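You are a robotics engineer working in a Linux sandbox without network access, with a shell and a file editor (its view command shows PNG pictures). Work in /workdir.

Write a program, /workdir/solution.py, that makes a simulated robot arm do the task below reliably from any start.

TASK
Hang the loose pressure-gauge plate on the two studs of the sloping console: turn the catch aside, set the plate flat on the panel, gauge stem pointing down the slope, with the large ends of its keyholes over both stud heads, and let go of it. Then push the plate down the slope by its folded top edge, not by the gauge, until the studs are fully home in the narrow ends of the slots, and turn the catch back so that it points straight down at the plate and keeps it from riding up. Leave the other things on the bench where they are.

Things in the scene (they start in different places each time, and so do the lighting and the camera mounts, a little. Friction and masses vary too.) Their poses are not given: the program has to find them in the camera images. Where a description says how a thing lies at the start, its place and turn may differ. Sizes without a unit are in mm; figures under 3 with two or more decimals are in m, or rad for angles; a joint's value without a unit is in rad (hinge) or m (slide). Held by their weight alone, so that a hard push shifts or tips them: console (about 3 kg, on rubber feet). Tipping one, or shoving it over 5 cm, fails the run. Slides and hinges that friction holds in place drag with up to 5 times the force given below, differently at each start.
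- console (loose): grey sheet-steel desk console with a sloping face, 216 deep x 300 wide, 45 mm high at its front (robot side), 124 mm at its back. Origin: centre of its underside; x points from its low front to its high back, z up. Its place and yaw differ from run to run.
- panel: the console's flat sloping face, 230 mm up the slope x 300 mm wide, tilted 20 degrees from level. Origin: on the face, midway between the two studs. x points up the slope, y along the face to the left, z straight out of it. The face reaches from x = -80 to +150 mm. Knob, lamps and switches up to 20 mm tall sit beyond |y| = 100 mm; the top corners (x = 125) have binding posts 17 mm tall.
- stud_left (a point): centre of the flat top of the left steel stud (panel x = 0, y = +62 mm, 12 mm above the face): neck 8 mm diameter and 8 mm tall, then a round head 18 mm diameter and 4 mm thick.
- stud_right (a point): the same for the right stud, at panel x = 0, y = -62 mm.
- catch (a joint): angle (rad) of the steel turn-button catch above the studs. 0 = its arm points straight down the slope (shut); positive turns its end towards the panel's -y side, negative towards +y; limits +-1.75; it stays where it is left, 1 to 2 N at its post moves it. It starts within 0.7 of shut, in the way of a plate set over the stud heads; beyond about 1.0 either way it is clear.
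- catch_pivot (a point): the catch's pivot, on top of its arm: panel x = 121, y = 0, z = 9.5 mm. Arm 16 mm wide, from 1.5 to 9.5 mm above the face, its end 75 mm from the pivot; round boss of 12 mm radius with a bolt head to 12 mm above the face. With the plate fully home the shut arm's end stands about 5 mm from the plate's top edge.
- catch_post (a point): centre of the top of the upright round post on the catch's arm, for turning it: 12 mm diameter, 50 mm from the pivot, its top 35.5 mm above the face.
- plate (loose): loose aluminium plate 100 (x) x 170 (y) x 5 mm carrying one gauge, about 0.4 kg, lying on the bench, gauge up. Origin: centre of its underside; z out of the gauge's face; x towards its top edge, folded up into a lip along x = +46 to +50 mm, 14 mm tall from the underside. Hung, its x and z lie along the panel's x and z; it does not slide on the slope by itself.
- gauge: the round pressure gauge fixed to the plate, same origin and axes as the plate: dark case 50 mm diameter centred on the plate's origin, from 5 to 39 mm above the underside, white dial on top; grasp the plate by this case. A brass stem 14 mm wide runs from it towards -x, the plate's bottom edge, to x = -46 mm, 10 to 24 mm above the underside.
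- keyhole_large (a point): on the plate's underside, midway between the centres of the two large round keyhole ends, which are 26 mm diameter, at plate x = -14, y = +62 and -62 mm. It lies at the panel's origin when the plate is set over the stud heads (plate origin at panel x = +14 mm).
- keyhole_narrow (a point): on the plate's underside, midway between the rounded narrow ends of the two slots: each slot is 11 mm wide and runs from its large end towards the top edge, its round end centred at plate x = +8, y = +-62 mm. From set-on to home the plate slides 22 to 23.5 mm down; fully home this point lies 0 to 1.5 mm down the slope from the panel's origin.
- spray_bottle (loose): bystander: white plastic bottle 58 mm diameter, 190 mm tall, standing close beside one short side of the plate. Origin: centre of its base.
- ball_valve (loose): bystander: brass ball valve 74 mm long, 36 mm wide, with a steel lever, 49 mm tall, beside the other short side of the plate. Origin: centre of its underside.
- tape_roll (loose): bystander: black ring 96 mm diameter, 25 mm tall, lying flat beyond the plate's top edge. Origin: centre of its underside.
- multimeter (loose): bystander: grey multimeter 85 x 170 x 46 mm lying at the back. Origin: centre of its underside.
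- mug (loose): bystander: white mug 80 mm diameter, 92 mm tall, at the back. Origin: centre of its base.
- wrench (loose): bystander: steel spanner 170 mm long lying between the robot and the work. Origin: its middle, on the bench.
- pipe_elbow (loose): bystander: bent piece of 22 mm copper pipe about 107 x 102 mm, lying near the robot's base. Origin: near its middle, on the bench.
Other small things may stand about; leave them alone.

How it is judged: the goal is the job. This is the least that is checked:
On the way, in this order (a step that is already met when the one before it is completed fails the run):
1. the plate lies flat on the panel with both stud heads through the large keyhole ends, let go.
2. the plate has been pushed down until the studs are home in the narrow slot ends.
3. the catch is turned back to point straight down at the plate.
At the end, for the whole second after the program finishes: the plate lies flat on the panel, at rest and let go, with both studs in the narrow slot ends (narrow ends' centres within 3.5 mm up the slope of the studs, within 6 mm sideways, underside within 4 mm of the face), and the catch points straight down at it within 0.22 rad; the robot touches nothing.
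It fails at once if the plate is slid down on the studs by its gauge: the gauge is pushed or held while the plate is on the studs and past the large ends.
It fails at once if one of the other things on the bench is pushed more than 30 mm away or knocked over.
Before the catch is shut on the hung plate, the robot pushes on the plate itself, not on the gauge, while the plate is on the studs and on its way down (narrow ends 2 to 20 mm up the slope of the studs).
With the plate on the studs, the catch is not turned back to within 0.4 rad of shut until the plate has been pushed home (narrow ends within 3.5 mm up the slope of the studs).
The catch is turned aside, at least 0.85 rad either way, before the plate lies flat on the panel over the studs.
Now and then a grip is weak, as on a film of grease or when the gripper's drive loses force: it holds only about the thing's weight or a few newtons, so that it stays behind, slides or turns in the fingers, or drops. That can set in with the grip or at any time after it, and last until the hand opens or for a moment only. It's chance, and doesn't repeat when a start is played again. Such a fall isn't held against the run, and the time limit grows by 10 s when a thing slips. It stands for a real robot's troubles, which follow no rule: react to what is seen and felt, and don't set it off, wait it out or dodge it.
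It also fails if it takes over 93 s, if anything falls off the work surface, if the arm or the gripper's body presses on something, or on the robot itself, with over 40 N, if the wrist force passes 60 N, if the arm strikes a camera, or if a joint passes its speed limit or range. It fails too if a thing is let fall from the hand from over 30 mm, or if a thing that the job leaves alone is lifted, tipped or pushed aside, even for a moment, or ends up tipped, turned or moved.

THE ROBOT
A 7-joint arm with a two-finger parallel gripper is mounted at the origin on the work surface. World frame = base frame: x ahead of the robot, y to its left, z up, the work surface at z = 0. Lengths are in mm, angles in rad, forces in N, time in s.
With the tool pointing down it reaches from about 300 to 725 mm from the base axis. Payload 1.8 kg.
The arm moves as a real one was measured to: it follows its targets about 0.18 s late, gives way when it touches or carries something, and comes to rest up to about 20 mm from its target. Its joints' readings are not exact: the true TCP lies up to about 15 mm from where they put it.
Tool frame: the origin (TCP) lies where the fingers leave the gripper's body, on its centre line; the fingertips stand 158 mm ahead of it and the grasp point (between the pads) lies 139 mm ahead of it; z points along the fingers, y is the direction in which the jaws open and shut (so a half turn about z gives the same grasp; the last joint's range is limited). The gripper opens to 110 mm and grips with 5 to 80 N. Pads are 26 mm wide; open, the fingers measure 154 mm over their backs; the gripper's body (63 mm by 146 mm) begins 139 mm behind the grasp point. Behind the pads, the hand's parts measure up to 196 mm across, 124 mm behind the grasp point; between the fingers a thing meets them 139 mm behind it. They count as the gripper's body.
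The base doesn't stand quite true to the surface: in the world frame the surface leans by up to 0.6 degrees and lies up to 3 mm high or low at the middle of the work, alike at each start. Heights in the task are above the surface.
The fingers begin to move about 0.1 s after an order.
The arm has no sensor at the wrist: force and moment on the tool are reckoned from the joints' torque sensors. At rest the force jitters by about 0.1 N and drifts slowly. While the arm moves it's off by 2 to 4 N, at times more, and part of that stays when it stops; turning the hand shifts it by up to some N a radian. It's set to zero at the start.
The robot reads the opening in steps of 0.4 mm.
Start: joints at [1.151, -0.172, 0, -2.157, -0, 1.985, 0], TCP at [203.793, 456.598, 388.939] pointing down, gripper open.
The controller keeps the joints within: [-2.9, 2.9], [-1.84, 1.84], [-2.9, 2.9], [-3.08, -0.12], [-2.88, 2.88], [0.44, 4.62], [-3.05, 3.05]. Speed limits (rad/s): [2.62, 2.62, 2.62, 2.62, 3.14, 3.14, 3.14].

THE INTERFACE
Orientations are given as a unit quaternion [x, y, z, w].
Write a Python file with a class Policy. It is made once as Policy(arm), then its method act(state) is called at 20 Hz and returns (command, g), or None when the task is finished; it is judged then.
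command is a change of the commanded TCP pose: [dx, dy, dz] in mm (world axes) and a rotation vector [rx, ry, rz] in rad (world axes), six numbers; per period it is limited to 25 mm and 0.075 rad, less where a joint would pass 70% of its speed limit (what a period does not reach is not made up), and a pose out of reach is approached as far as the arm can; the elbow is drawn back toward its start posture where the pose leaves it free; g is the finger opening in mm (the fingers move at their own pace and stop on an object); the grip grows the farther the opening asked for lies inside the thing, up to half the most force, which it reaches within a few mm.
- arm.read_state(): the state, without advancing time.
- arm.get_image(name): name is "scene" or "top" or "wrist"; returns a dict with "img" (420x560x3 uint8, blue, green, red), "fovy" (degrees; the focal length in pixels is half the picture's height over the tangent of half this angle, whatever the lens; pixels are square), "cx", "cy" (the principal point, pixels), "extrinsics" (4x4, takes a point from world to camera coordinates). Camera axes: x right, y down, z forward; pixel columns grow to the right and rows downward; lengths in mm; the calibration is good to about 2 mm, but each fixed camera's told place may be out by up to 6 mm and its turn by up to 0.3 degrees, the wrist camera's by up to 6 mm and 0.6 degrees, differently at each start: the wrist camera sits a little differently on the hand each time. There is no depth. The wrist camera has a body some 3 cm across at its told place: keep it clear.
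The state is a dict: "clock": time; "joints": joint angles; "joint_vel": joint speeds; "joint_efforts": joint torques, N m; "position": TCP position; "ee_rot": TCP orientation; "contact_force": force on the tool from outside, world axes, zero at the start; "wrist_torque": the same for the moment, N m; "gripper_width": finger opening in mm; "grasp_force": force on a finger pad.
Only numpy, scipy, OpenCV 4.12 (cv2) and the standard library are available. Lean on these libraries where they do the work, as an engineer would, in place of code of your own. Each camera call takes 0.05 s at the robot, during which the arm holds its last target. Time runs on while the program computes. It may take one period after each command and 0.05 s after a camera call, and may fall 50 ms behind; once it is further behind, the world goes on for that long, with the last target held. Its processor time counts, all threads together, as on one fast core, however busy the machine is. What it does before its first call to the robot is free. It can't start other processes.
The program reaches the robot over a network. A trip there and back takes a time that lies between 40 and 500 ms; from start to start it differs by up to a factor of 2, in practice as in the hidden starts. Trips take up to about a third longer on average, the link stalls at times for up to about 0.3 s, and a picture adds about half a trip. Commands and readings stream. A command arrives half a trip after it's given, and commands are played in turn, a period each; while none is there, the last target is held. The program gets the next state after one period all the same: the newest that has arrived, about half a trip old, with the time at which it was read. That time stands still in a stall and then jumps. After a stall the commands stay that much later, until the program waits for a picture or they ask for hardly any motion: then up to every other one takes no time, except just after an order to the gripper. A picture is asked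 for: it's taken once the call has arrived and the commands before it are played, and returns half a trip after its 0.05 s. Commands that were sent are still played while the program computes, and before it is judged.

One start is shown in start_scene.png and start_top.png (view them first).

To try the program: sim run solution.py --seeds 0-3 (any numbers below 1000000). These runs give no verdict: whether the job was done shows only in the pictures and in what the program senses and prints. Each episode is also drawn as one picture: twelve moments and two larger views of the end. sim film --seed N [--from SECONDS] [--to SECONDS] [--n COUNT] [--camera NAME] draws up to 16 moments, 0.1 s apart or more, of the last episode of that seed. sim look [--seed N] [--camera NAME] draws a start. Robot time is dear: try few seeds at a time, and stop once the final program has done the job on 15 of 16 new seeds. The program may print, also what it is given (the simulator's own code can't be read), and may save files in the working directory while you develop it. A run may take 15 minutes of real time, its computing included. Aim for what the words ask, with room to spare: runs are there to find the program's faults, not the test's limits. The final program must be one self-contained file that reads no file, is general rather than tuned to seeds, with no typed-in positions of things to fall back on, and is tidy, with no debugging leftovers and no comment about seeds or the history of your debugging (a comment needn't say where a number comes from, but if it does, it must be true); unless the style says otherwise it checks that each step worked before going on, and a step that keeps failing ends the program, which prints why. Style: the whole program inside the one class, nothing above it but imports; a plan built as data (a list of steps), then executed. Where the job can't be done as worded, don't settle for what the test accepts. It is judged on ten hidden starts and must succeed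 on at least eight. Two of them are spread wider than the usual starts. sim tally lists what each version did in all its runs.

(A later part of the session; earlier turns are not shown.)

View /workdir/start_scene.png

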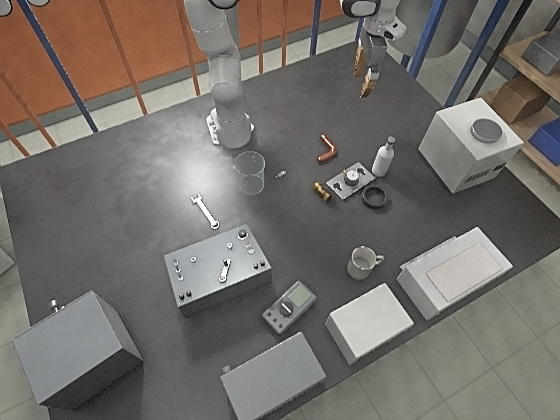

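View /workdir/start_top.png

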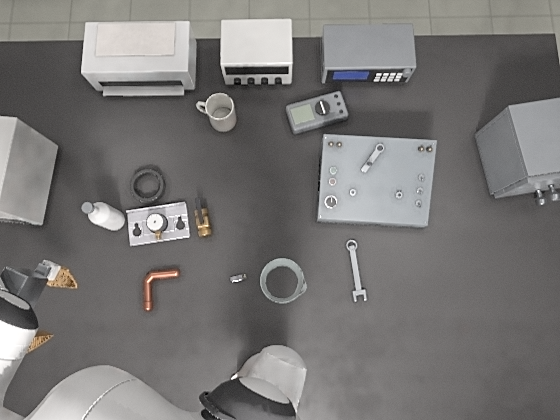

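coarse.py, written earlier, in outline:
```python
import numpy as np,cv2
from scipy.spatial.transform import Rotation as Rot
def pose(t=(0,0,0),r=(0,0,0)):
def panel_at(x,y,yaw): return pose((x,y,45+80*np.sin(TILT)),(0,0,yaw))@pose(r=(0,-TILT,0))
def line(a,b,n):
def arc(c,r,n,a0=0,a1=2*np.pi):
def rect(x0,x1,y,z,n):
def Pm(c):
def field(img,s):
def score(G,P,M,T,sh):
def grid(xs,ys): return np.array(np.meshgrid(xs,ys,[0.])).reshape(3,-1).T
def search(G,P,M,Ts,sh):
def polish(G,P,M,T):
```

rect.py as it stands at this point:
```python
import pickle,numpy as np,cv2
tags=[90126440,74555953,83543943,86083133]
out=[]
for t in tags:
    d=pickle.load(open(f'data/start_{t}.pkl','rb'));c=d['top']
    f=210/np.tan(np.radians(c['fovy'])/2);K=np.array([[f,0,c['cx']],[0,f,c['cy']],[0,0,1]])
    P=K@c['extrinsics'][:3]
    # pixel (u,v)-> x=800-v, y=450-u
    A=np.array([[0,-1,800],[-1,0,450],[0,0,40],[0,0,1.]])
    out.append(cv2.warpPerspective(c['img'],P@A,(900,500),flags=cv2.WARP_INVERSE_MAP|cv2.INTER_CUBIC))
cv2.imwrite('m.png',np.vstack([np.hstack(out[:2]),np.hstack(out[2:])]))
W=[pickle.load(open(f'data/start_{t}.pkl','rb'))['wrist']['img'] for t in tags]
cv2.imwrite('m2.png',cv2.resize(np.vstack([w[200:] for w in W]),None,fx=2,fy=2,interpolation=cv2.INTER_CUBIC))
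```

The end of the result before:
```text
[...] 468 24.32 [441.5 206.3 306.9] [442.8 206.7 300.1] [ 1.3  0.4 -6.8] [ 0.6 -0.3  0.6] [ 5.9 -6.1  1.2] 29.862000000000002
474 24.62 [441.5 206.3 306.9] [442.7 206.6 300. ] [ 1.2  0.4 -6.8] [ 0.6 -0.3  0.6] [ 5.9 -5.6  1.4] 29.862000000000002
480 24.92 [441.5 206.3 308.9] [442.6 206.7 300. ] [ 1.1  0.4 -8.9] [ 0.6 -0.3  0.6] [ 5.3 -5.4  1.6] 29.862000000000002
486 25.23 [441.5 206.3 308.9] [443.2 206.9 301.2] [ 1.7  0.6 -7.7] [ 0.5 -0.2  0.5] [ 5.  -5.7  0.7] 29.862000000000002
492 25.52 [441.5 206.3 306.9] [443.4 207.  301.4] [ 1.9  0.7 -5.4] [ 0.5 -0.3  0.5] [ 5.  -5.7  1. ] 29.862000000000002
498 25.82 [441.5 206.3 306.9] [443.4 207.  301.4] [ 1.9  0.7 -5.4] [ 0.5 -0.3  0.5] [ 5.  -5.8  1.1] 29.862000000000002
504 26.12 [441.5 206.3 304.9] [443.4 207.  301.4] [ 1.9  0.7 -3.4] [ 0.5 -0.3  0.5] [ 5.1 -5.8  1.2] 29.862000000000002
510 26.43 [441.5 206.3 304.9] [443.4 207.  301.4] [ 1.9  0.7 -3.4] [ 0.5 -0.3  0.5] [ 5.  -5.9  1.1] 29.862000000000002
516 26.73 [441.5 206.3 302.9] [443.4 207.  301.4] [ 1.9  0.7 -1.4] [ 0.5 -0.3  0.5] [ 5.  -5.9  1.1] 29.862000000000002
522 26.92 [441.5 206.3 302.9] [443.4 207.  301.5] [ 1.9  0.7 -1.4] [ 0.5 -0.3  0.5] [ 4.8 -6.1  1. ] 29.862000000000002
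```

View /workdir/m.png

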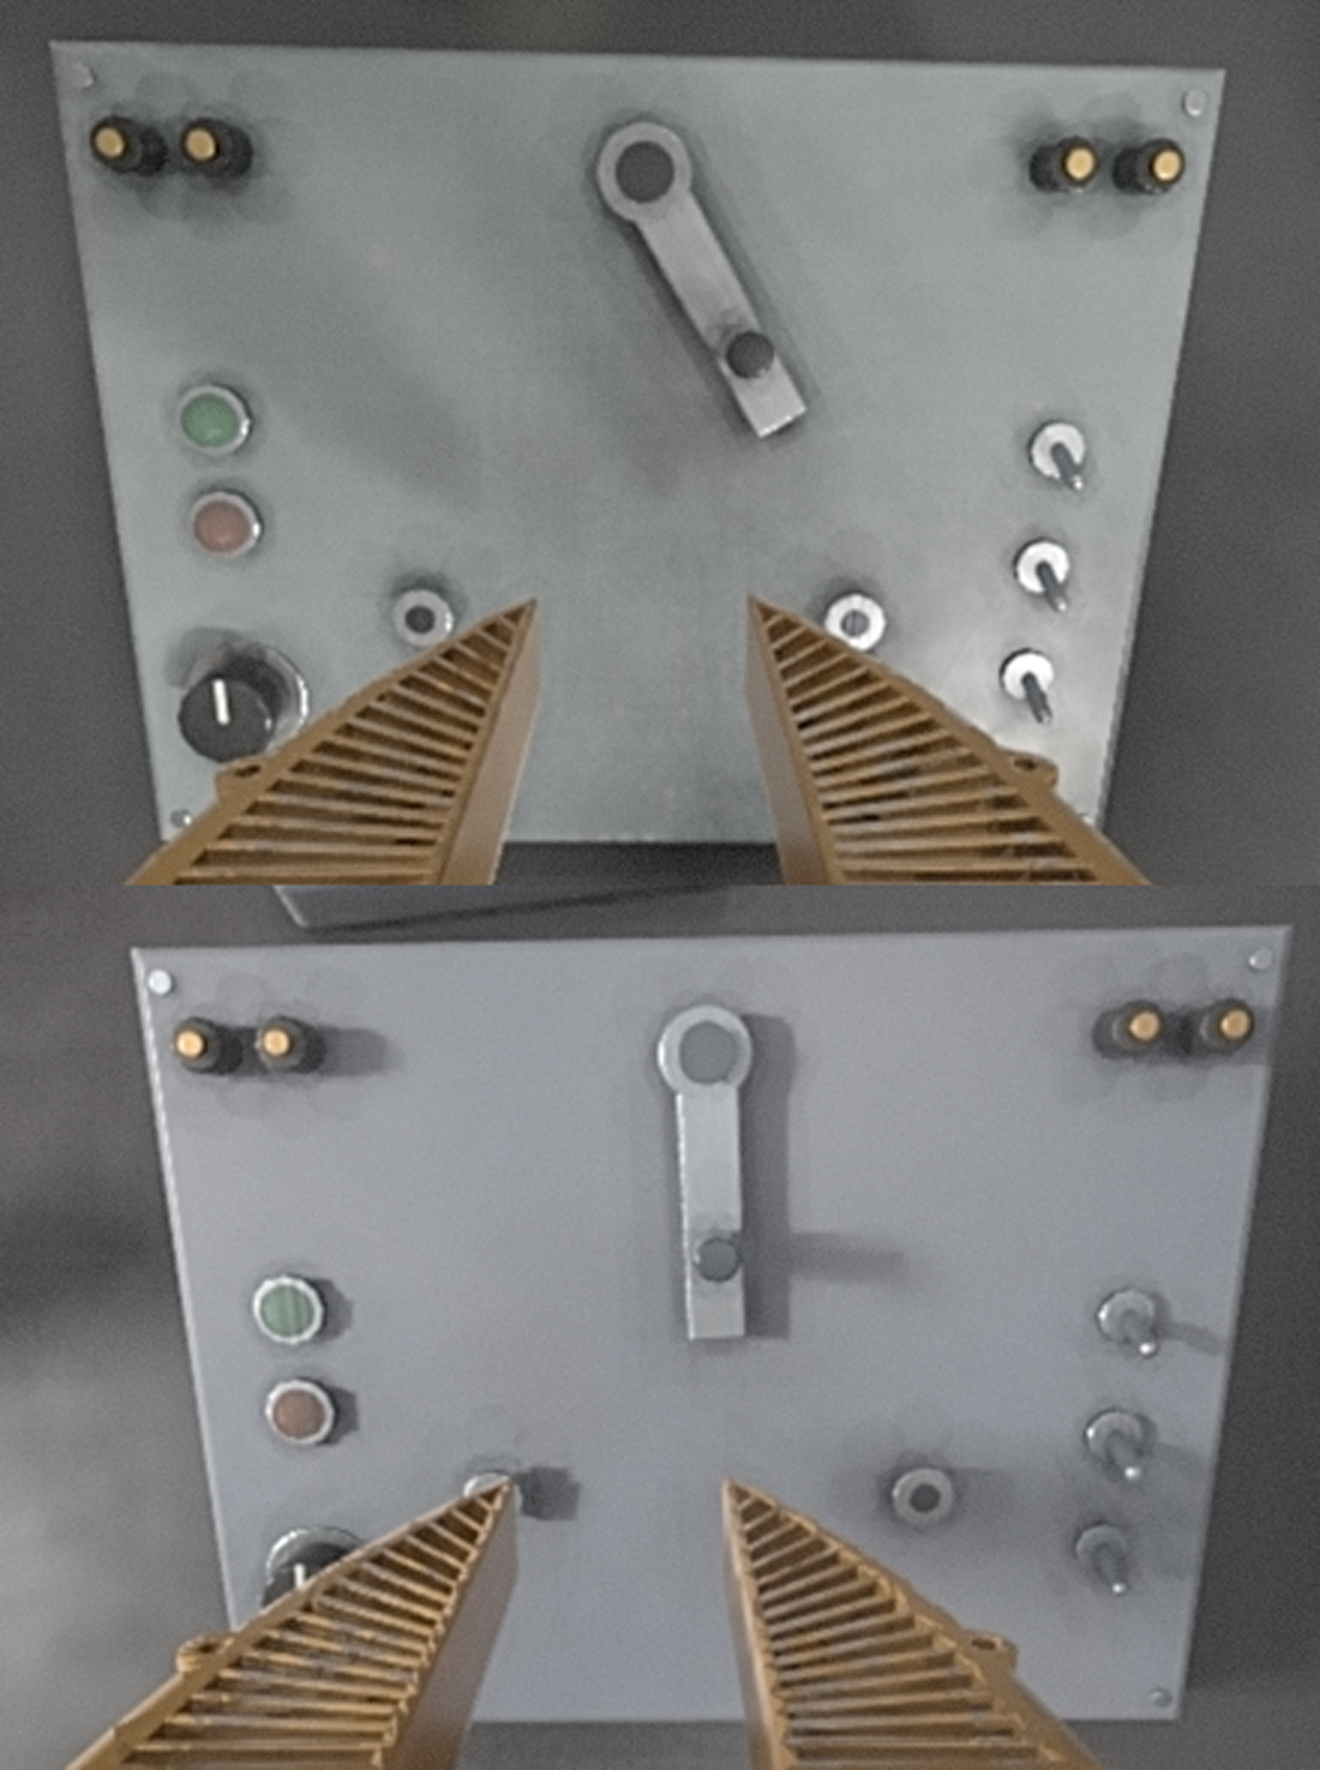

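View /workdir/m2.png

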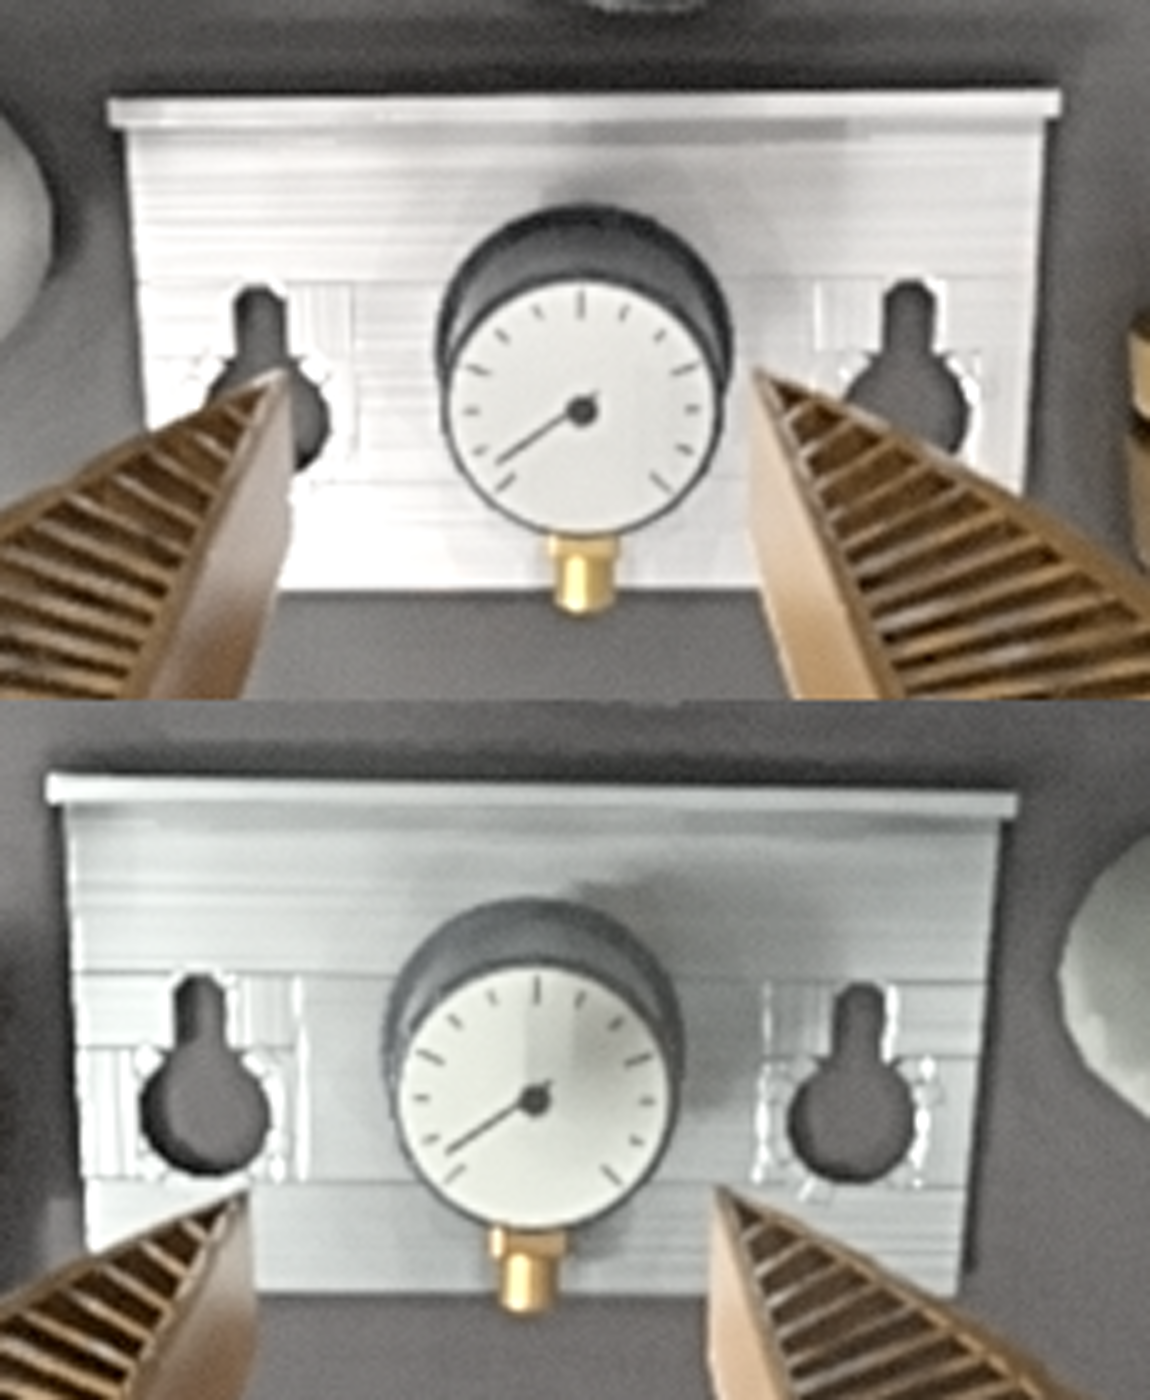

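```bash
cd /workdir; cat > fine.py <<'E'
from coarse import *
import pickle
np.set_printoptions(precision=2,suppress=True,linewidth=200)
inv=np.linalg.inv
def Km(c):
    f=210/np.tan(np.radians(c['fovy'])/2);return np.array([[f,0,c['cx']],[0,f,c['cy']],[0,0,1]])
TIP=pose((0,0,158),(np.pi,0,0))
def hand(s): return pose(s['position'],Rot.from_quat(s['ee_rot']).as_rotvec())@TIP
def proj(P,X):
    a=X@P[:,:3].T+P[:,3];return a[:,:2]/a[:,2:]
def edges(g,P,M,W,pol):
    u=proj(P,M[:,:3]);t=proj(P,M[:,:3]+M[:,3:6])-u;t/=np.linalg.norm(t,axis=1,keepdims=True);n=np.c_[t[:,1],-t[:,0]]
    s=np.arange(-W-1,W+1.01,.5);q=(u[:,None]+s[:,None]*n[:,None]).astype(np.float32)
    p=cv2.remap(g,q[...,0],q[...,1],cv2.INTER_CUBIC,borderMode=cv2.BORDER_REPLICATE)
    d=p[:,2:]-p[:,:-2];d=d if pol else abs(d);s=s[1:-1]
    k=(d*np.exp(-.5*(s/W)**2))[:,1:-1].argmax(1)+1;i=np.arange(len(M))
    a,b,c=d[i,k-1],d[i,k],d[i,k+1]
    o=s[k]+.5*np.clip(.5*(a-c)/np.minimum(a-2*b+c,-1e-6),-1,1)
    return u,n,o,b
def fit(g,P,M,T0,sig,mask=None,pol=True,Ws=(14,8,5,3,2,2)):
    x=np.zeros(6);f=lambda x:P@T0@pose(x[:3],x[3:])
    for W in Ws:
        u,n,o,b=edges(g,f(x),M,W,pol);ok=b>2
        if mask is not None: ok&=mask[np.clip(u[:,1].astype(int),0,419),np.clip(u[:,0].astype(int),0,559)]==0
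        J=np.array([((proj(f(x+1e-4*e),M[:,:3])-u)*n).sum(1)/1e-4 for e in np.eye(6)]).T
        dx=np.zeros(6);w=ok*1.
        for it in range(5):
            dx=np.linalg.solve(J.T@(J*w[:,None])+np.diag(1/sig**2),J.T@(w*o)-x/sig**2);r=o-J@dx;w=ok/(1+(r/(W/5))**2)
        x+=dx
    return T0@pose(x[:3],x[3:]),x,(u,n,r,ok)
def draw(img,res,k=3,I=None):
    if I is None: I=cv2.resize(img,None,fx=k,fy=k,interpolation=cv2.INTER_CUBIC)
    for u,n,r,ok in zip(*res):
        if ok:
            a=(u+.5)*k-.5;cv2.line(I,tuple(np.round(a).astype(int)),tuple(np.round(a+n*r*k*8).astype(int)),(0,0,255));cv2.circle(I,tuple(np.round(a).astype(int)),1,(0,255,0))
    return I
def orange(img):
    f=img.astype(np.float32);return cv2.GaussianBlur(200*(f[...,2]-f[...,0])/(f[...,2]+f[...,0]+10),(0,0),.7)
def fingers(w):
    L=np.vstack([line((-13,w/2,0),(13,w/2,0),10),line((-13,w/2,110),(-13,w/2,0),25),line((13,w/2+2,0),(13,w/2+17,60),15)])
    R=L*[1,-1,1,-1,1,-1];return np.vstack([L,R])
if __name__=='__main__':
  out=[]
  for tag in (90126440,74555953):
    l,p=pickle.load(open(f'data/p1_{tag}.pkl','rb'));X=p[0][1]['extrinsics']@hand(p[0][2])
    for n,c,s,G in p:
        K=Km(c);o=orange(c['img'])
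        D,x,res=fit(o,K@X[:3],fingers(s['gripper_width']),np.eye(4),np.r_[4,4,4,.007,.007,.007])
        print(n,'fing',x[:3],np.degrees(x[3:]),np.median(abs(res[2])))
        I=draw(c['img'],res)
        if n=='start':continue
        g=cv2.GaussianBlur(cv2.cvtColor(c['img'],cv2.COLOR_BGR2GRAY).astype(np.float32),(0,0),.7)
        m=cv2.dilate((o>25).astype(np.uint8),np.ones((9,9)));m[335:]=1
        P=K@(X@D@inv(X)@c['extrinsics'])[:3]
        M=rect(-80,150,150,0,30) if n[0]=='c' else np.vstack([line((50,-85,0),(50,85,0),25),line((44,85,5),(-50,85,5),15),line((-50,85,5),(-50,-85,5),25),line((-50,-85,5),(44,-85,5),15),arc((0,0,39),23,24),arc((0,0,5),25,10,-1.3,1.3)])
        T,x,res=fit(g,P,M,G,np.r_[20,20,20,.03,.03,.1],m,Ws=(25,14,8,5,3,2,2));print('     obj',x[:3],np.degrees(x[3:]),np.median(abs(res[2][res[3]])))
        if n in('plate_lo','con_lo'): out.append(draw(c['img'],res,I=I)[100:1200,200:1500])
  cv2.imwrite('m.png',np.hstack(out[1::2]));cv2.imwrite('m2.png',np.vstack([o[250:900] for o in out[::2]]))
E
python3 fine.py
```

View /workdir/m.png

View /workdir/m2.png

```text
start fing [-1.95 -0.51  2.  ] [ 0.5  -0.05  0.51] 0.4015418627007601
plate_hi fing [-2.3  -0.64  2.16] [ 0.43 -0.    0.49] 0.39040220933141795
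     obj [-15.78  -9.38   6.85] [-0.86  0.61 -0.53] 0.19471284674707293
plate_lo fing [-2.35 -1.18 -0.43] [ 0.29 -0.02 -0.08] 0.2131152175137729
     obj [-13.9   -7.17   6.31] [-1.42  0.98  0.19] 0.4982617006780748
con_hi fing [-2.45 -0.86  3.78] [0.32 0.02 0.1 ] 0.2243464032525127
     obj [ 5.07 -3.99  4.56] [ 0.11 -1.09 -0.65] 0.0690207135923247
con_lo fing [-2.07 -0.91  3.82] [ 0.26  0.11 -0.01] 0.33672000899236354
     obj [ 2.62 -2.02  4.37] [ 0.49 -1.11 -0.36] 0.08894911002685978
con_catch fing [-0.12 -1.42  2.71] [0.28 0.06 0.05] 1.004219849078709
     obj [ 0.98 -1.65  4.56] [-0.12 -1.2  -0.47] 0.0981645095657743
start fing [-2.47  5.42 -0.1 ] [ 0.06 -0.05 -0.01] 0.22623750938802956
plate_hi fing [-0.94  4.82  1.51] [0.21 0.   0.42] 0.4411137774541396
     obj [ 15.65 -16.42   6.4 ] [-0.17 -1.04 -0.67] 0.23884049998151122
plate_lo fing [-1.08  4.14  3.8 ] [-0.07  0.09  0.11] 0.378868743983509
     obj [ 12.74 -12.55   4.52] [ 0.22 -0.09 -0.1 ] 0.19844670864071606
con_hi fing [-1.47  4.59  0.92] [0.02 0.11 0.12] 0.44372249817525045
     obj [  1.77 -23.37   4.44] [-0.72 -0.29  0.03] 0.08831922231323264
con_lo fing [1.94 3.39 7.78] [0.08 0.18 0.02] 0.5994148686879551
     obj [ -0.84 -20.42  -1.98] [-0.66 -0.32  0.32] 0.0782569713569343
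con_catch fing [1.73 3.81 6.86] [0.16 0.27 0.06] 0.7102587763253322
     obj [ -0.27 -22.56  -0.67] [-0.21 -0.47  0.27] 0.0836874777086134
```

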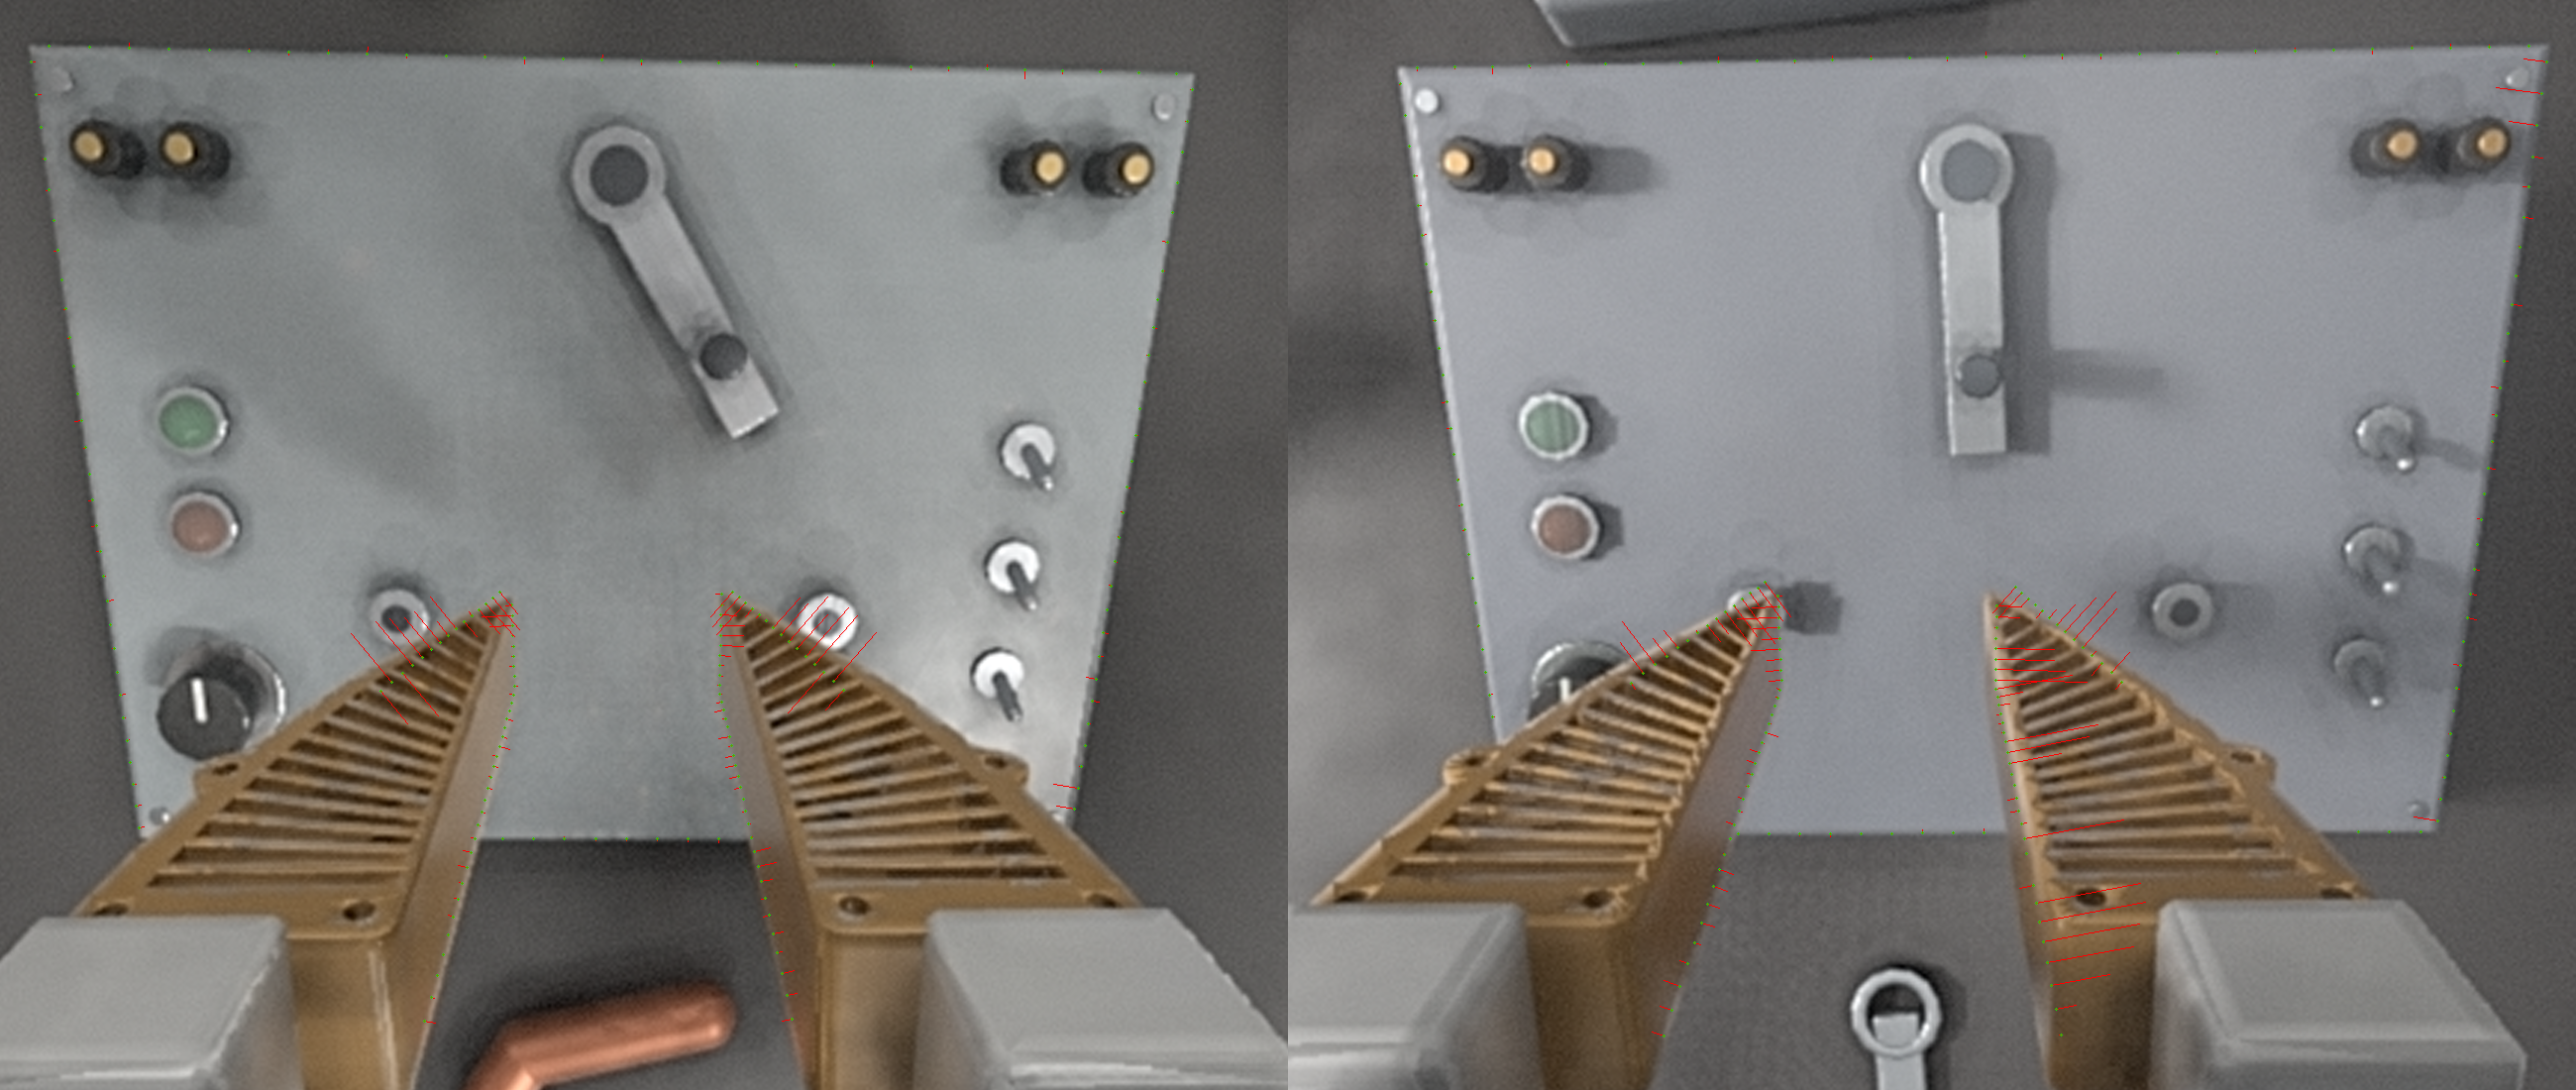

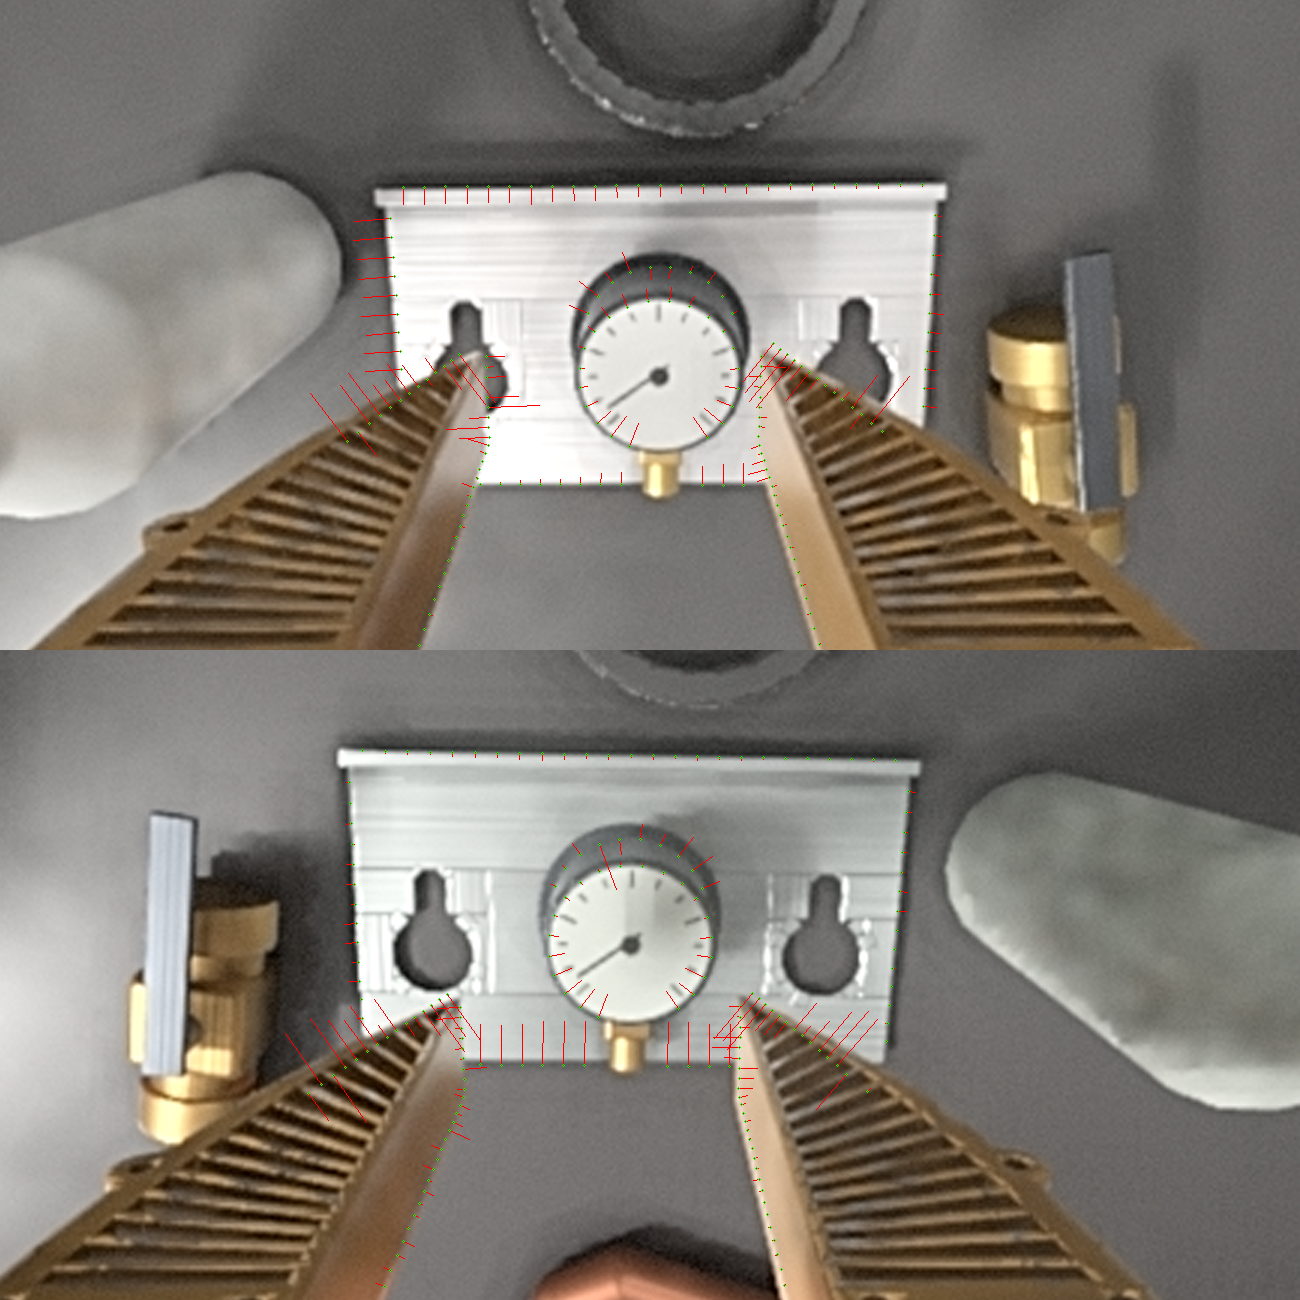

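```bash
cd /workdir; cat > bundle.py <<'E'
from fine import *
from scipy.optimize import least_squares
Z=[0,15,30,45,60]
def fing(w,q):
    y=w/2+q[0];h=q[1]
    L=np.vstack([line((-h+2,y,0),(h-2,y,0),10),line((-h,y+q[2],95),(-h,y,2),25)]+[line((h,y+q[3+i],Z[i]),(h,y+q[4+i],Z[i+1]),6) for i in range(len(Z)-1)])
    return np.vstack([L,L*[1,-1,1,-1,1,-1]])
obs=[]
for k,tag in enumerate((90126440,74555953)):
    l,p=pickle.load(open(f'data/p1_{tag}.pkl','rb'));X=p[0][1]['extrinsics']@hand(p[0][2]);K=Km(p[0][1])
    obs+=[(k,c['img'],s['gripper_width']) for n,c,s,G in p]
for k,t in enumerate([83543943,86083133]):
    d=pickle.load(open(f'data/start_{t}.pkl','rb'));obs.append((k+2,d['wrist']['img'],110.2))
def rb(img):
    f=img.astype(np.float32);return cv2.GaussianBlur(f[...,2]-f[...,0],(0,0),.7)
x=np.r_[0,13,0,1,5,9,13,17,-2,-.6,2,0,0,0,-2,5,1,0,0,0,-2,-1,0,0,0,0,-1,1,2,0,0,0];nq=8
PP=lambda x,k:K@X[:3]@pose(x[nq+6*k:][:3],x[nq+6*k:][3:6]/100)
for W in (8,6,4,3,2,2):
    E=[edges(rb(im),PP(x,k),fing(w,x),W,True) for k,im,w in obs]
    def res(x):
        r=[((proj(PP(x,k),fing(w,x)[:,:3])-u)*n).sum(1)-o for (k,im,w),(u,n,o,b) in zip(obs,E)]
        return np.concatenate(r+[(x[nq:].reshape(-1,6)*[.05,.05,.05,1,1,1]).ravel()])
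    s=least_squares(res,x,loss='soft_l1',f_scale=.3);x=s.x
    print(W,x[:nq],np.median(abs(s.fun)))
print(x[nq:].reshape(-1,6))
print(np.median(s.fun[:-24].reshape(len(obs)*2,-1),axis=0))
for k,im,w in obs:
    D,y,r=fit(rb(im),K@X[:3],fing(w,x),np.eye(4),np.r_[4,4,4,.004,.004,.004]);print(k,round(w,1),y[:3],y[3:]*100,np.median(abs(r[2])))
E
python3 bundle.py
```

```text
8 [ 0.2  13.16 -0.47 -0.37  6.48 12.82 18.75 23.97] 0.3697949322082988
6 [ 0.12 12.86 -0.32  0.22  8.72 15.55 21.71 27.32] 0.3270943327180551
4 [ 0.08 12.74 -0.32  0.55  9.47 16.13 22.35 27.95] 0.3124954130204783
3 [ 0.07 12.75 -0.36  0.62  9.45 16.11 22.2  27.69] 0.33250732101455027
2 [ 0.05 12.73 -0.3   0.77  9.55 16.24 22.42 27.93] 0.33443768911825955
2 [ 0.08 12.8  -0.4   0.24  9.12 15.72 21.95 27.38] 0.3248838118692654
[[-3.62 -0.74  1.94  0.6   0.93  0.6 ]
 [-2.69  4.6   1.99  0.38  1.34  0.07]
 [-4.22 -0.66  0.8  -0.32  1.13 -0.2 ]
 [-0.01  1.01  3.6   0.19  1.05  0.69]]
[ 0.04 -0.07 -0.    0.07  0.   -0.02 -0.04 -0.05 -0.02  0.14 -0.11  0.08  0.1   0.01  0.04 -0.04  0.09  0.05  0.05 -0.13  0.07  0.09 -0.01  0.01  0.08 -0.01 -0.    0.01  0.1   0.05  0.06  0.05  0.14
  0.14  0.02  0.13 -0.37 -0.17  0.03  0.08  0.26  0.1  -0.12 -0.2  -0.02  0.02  0.08  0.22  0.04 -0.11 -0.14  0.04 -0.07 -0.04 -0.03  0.12  0.15  0.02 -0.11]
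0 110.4 [-3.08 -0.66  2.64] [0.44 0.1  0.63] 0.2983779300610524
0 110.0 [-3.19 -0.6   2.46] [0.42 0.16 0.65] 0.3198847286830202
0 66.2 [-3.65 -0.9   0.82] [0.28 0.27 0.23] 0.3015857759904462
0 66.2 [-3.6  -0.93  1.51] [0.31 0.07 0.21] 0.2673386582251446
0 49.9 [-3.27 -1.08  2.37] [0.29 0.1  0.14] 0.31813679791493515
0 29.9 [-3.24 -1.15  2.05] [0.27 0.1  0.09] 0.30373813430866003
1 110.4 [-2.15  4.59  2.04] [0.23 0.2  0.07] 0.25374821348044113
1 110.0 [-2.05  4.1   3.92] [0.08 0.26 0.05] 0.31605141482998356
1 66.2 [-2.96  4.76 -0.12] [0.18 0.14 0.1 ] 0.30496981656765965
1 66.2 [-2.2   4.51  2.4 ] [ 0.04  0.2  -0.02] 0.33709077775029606
1 49.9 [-1.59  4.25  4.43] [-0.13  0.15 -0.16] 0.3448988900421157
1 29.9 [-0.66  4.12  7.14] [ 0.05  0.11 -0.06] 0.3493948610156896
2 110.2 [-3.89 -0.56  1.22] [-0.22  0.31 -0.24] 0.3313933123387406
3 110.2 [0.31 0.81 3.88] [0.17 0.28 0.3 ] 0.36681039491545775
```

```bash
cd /workdir; cat >> bundle.py <<'E'
print('---- luma')
gr=lambda im:cv2.GaussianBlur(cv2.cvtColor(im,cv2.COLOR_BGR2GRAY).astype(np.float32),(0,0),.6)
for W in (1.5,1.5,1.5,1.5):
    E=[edges(gr(im),PP(x,k),fing(w,x),W,False) for k,im,w in obs]
    s=least_squares(res,x,loss='cauchy',f_scale=.3);x=s.x
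    print(W,x[:nq],np.median(abs(s.fun)))
print(x[nq:].reshape(-1,6))
out=[]
for k,im,w in obs:
    D,y,r=fit(rb(im),K@X[:3],fing(w,x),np.eye(4),np.r_[4,4,4,.004,.004,.004])
    D,y,r=fit(gr(im),K@X[:3],fing(w,x),D,np.r_[4,4,4,.004,.004,.004],pol=False,Ws=(2,1.5,1.5));print(k,round(w,1),D[:3,3],np.median(abs(r[2])))
    out.append(draw(im,r,5)[1100:1700,600:2200])
cv2.imwrite('m.png',np.vstack([out[1],out[7],out[8]]))
E
python3 bundle.py | sed -n '/luma/,$p'
```

View /workdir/m.png

```text
---- luma
1.5 [ 0.1  13.16 -0.07 -1.27  7.42 15.75 22.43 27.8 ] 0.35561213579705697
1.5 [ 0.15 13.07 -0.13 -0.3   7.24 16.15 22.79 28.  ] 0.3527816523385374
1.5 [ 0.12 13.09 -0.09 -0.11  6.03 16.13 22.71 28.05] 0.35115805073184864
1.5 [ 0.1  13.   -0.06  0.3   6.38 16.3  23.09 28.33] 0.3533640863472304
[[-3.61 -0.69  2.28  0.27 -0.33  0.47]
 [-3.29  4.68  1.26  0.12  1.16 -0.19]
 [-4.63 -0.34 -1.14 -0.44 -0.13 -0.1 ]
 [-0.17  0.91  3.2   0.16  0.12  0.26]]
0 110.4 [-3.74 -0.56  2.4 ] 0.21592480995170882
0 110.0 [-3.99 -0.57  2.11] 0.15763089729537455
0 66.2 [-4.22 -0.81 -0.07] 0.38556303105979295
0 66.2 [-3.52 -0.78  1.59] 0.3164005120242583
0 49.9 [-4.09 -1.04  0.71] 0.4594653741488233
0 29.9 [-3.87 -1.02  2.04] 0.47451510147479947
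1 110.4 [-1.9   4.84  2.85] 0.2259463282435838
1 110.0 [-3.02  4.9   1.79] 0.21966583729071879
1 66.2 [-3.14  4.94 -0.55] 0.2505764547183056
1 66.2 [-2.95  4.63  1.28] 0.38304111714563904
1 49.9 [-2.65  4.56  2.55] 0.3281515695475676
1 29.9 [-0.98  3.76  8.99] 0.6010161660504536
2 110.2 [-4.7  -0.46 -0.35] 0.18380788731678793
3 110.2 [-0.08  0.92  3.23] 0.21270086131210195
```

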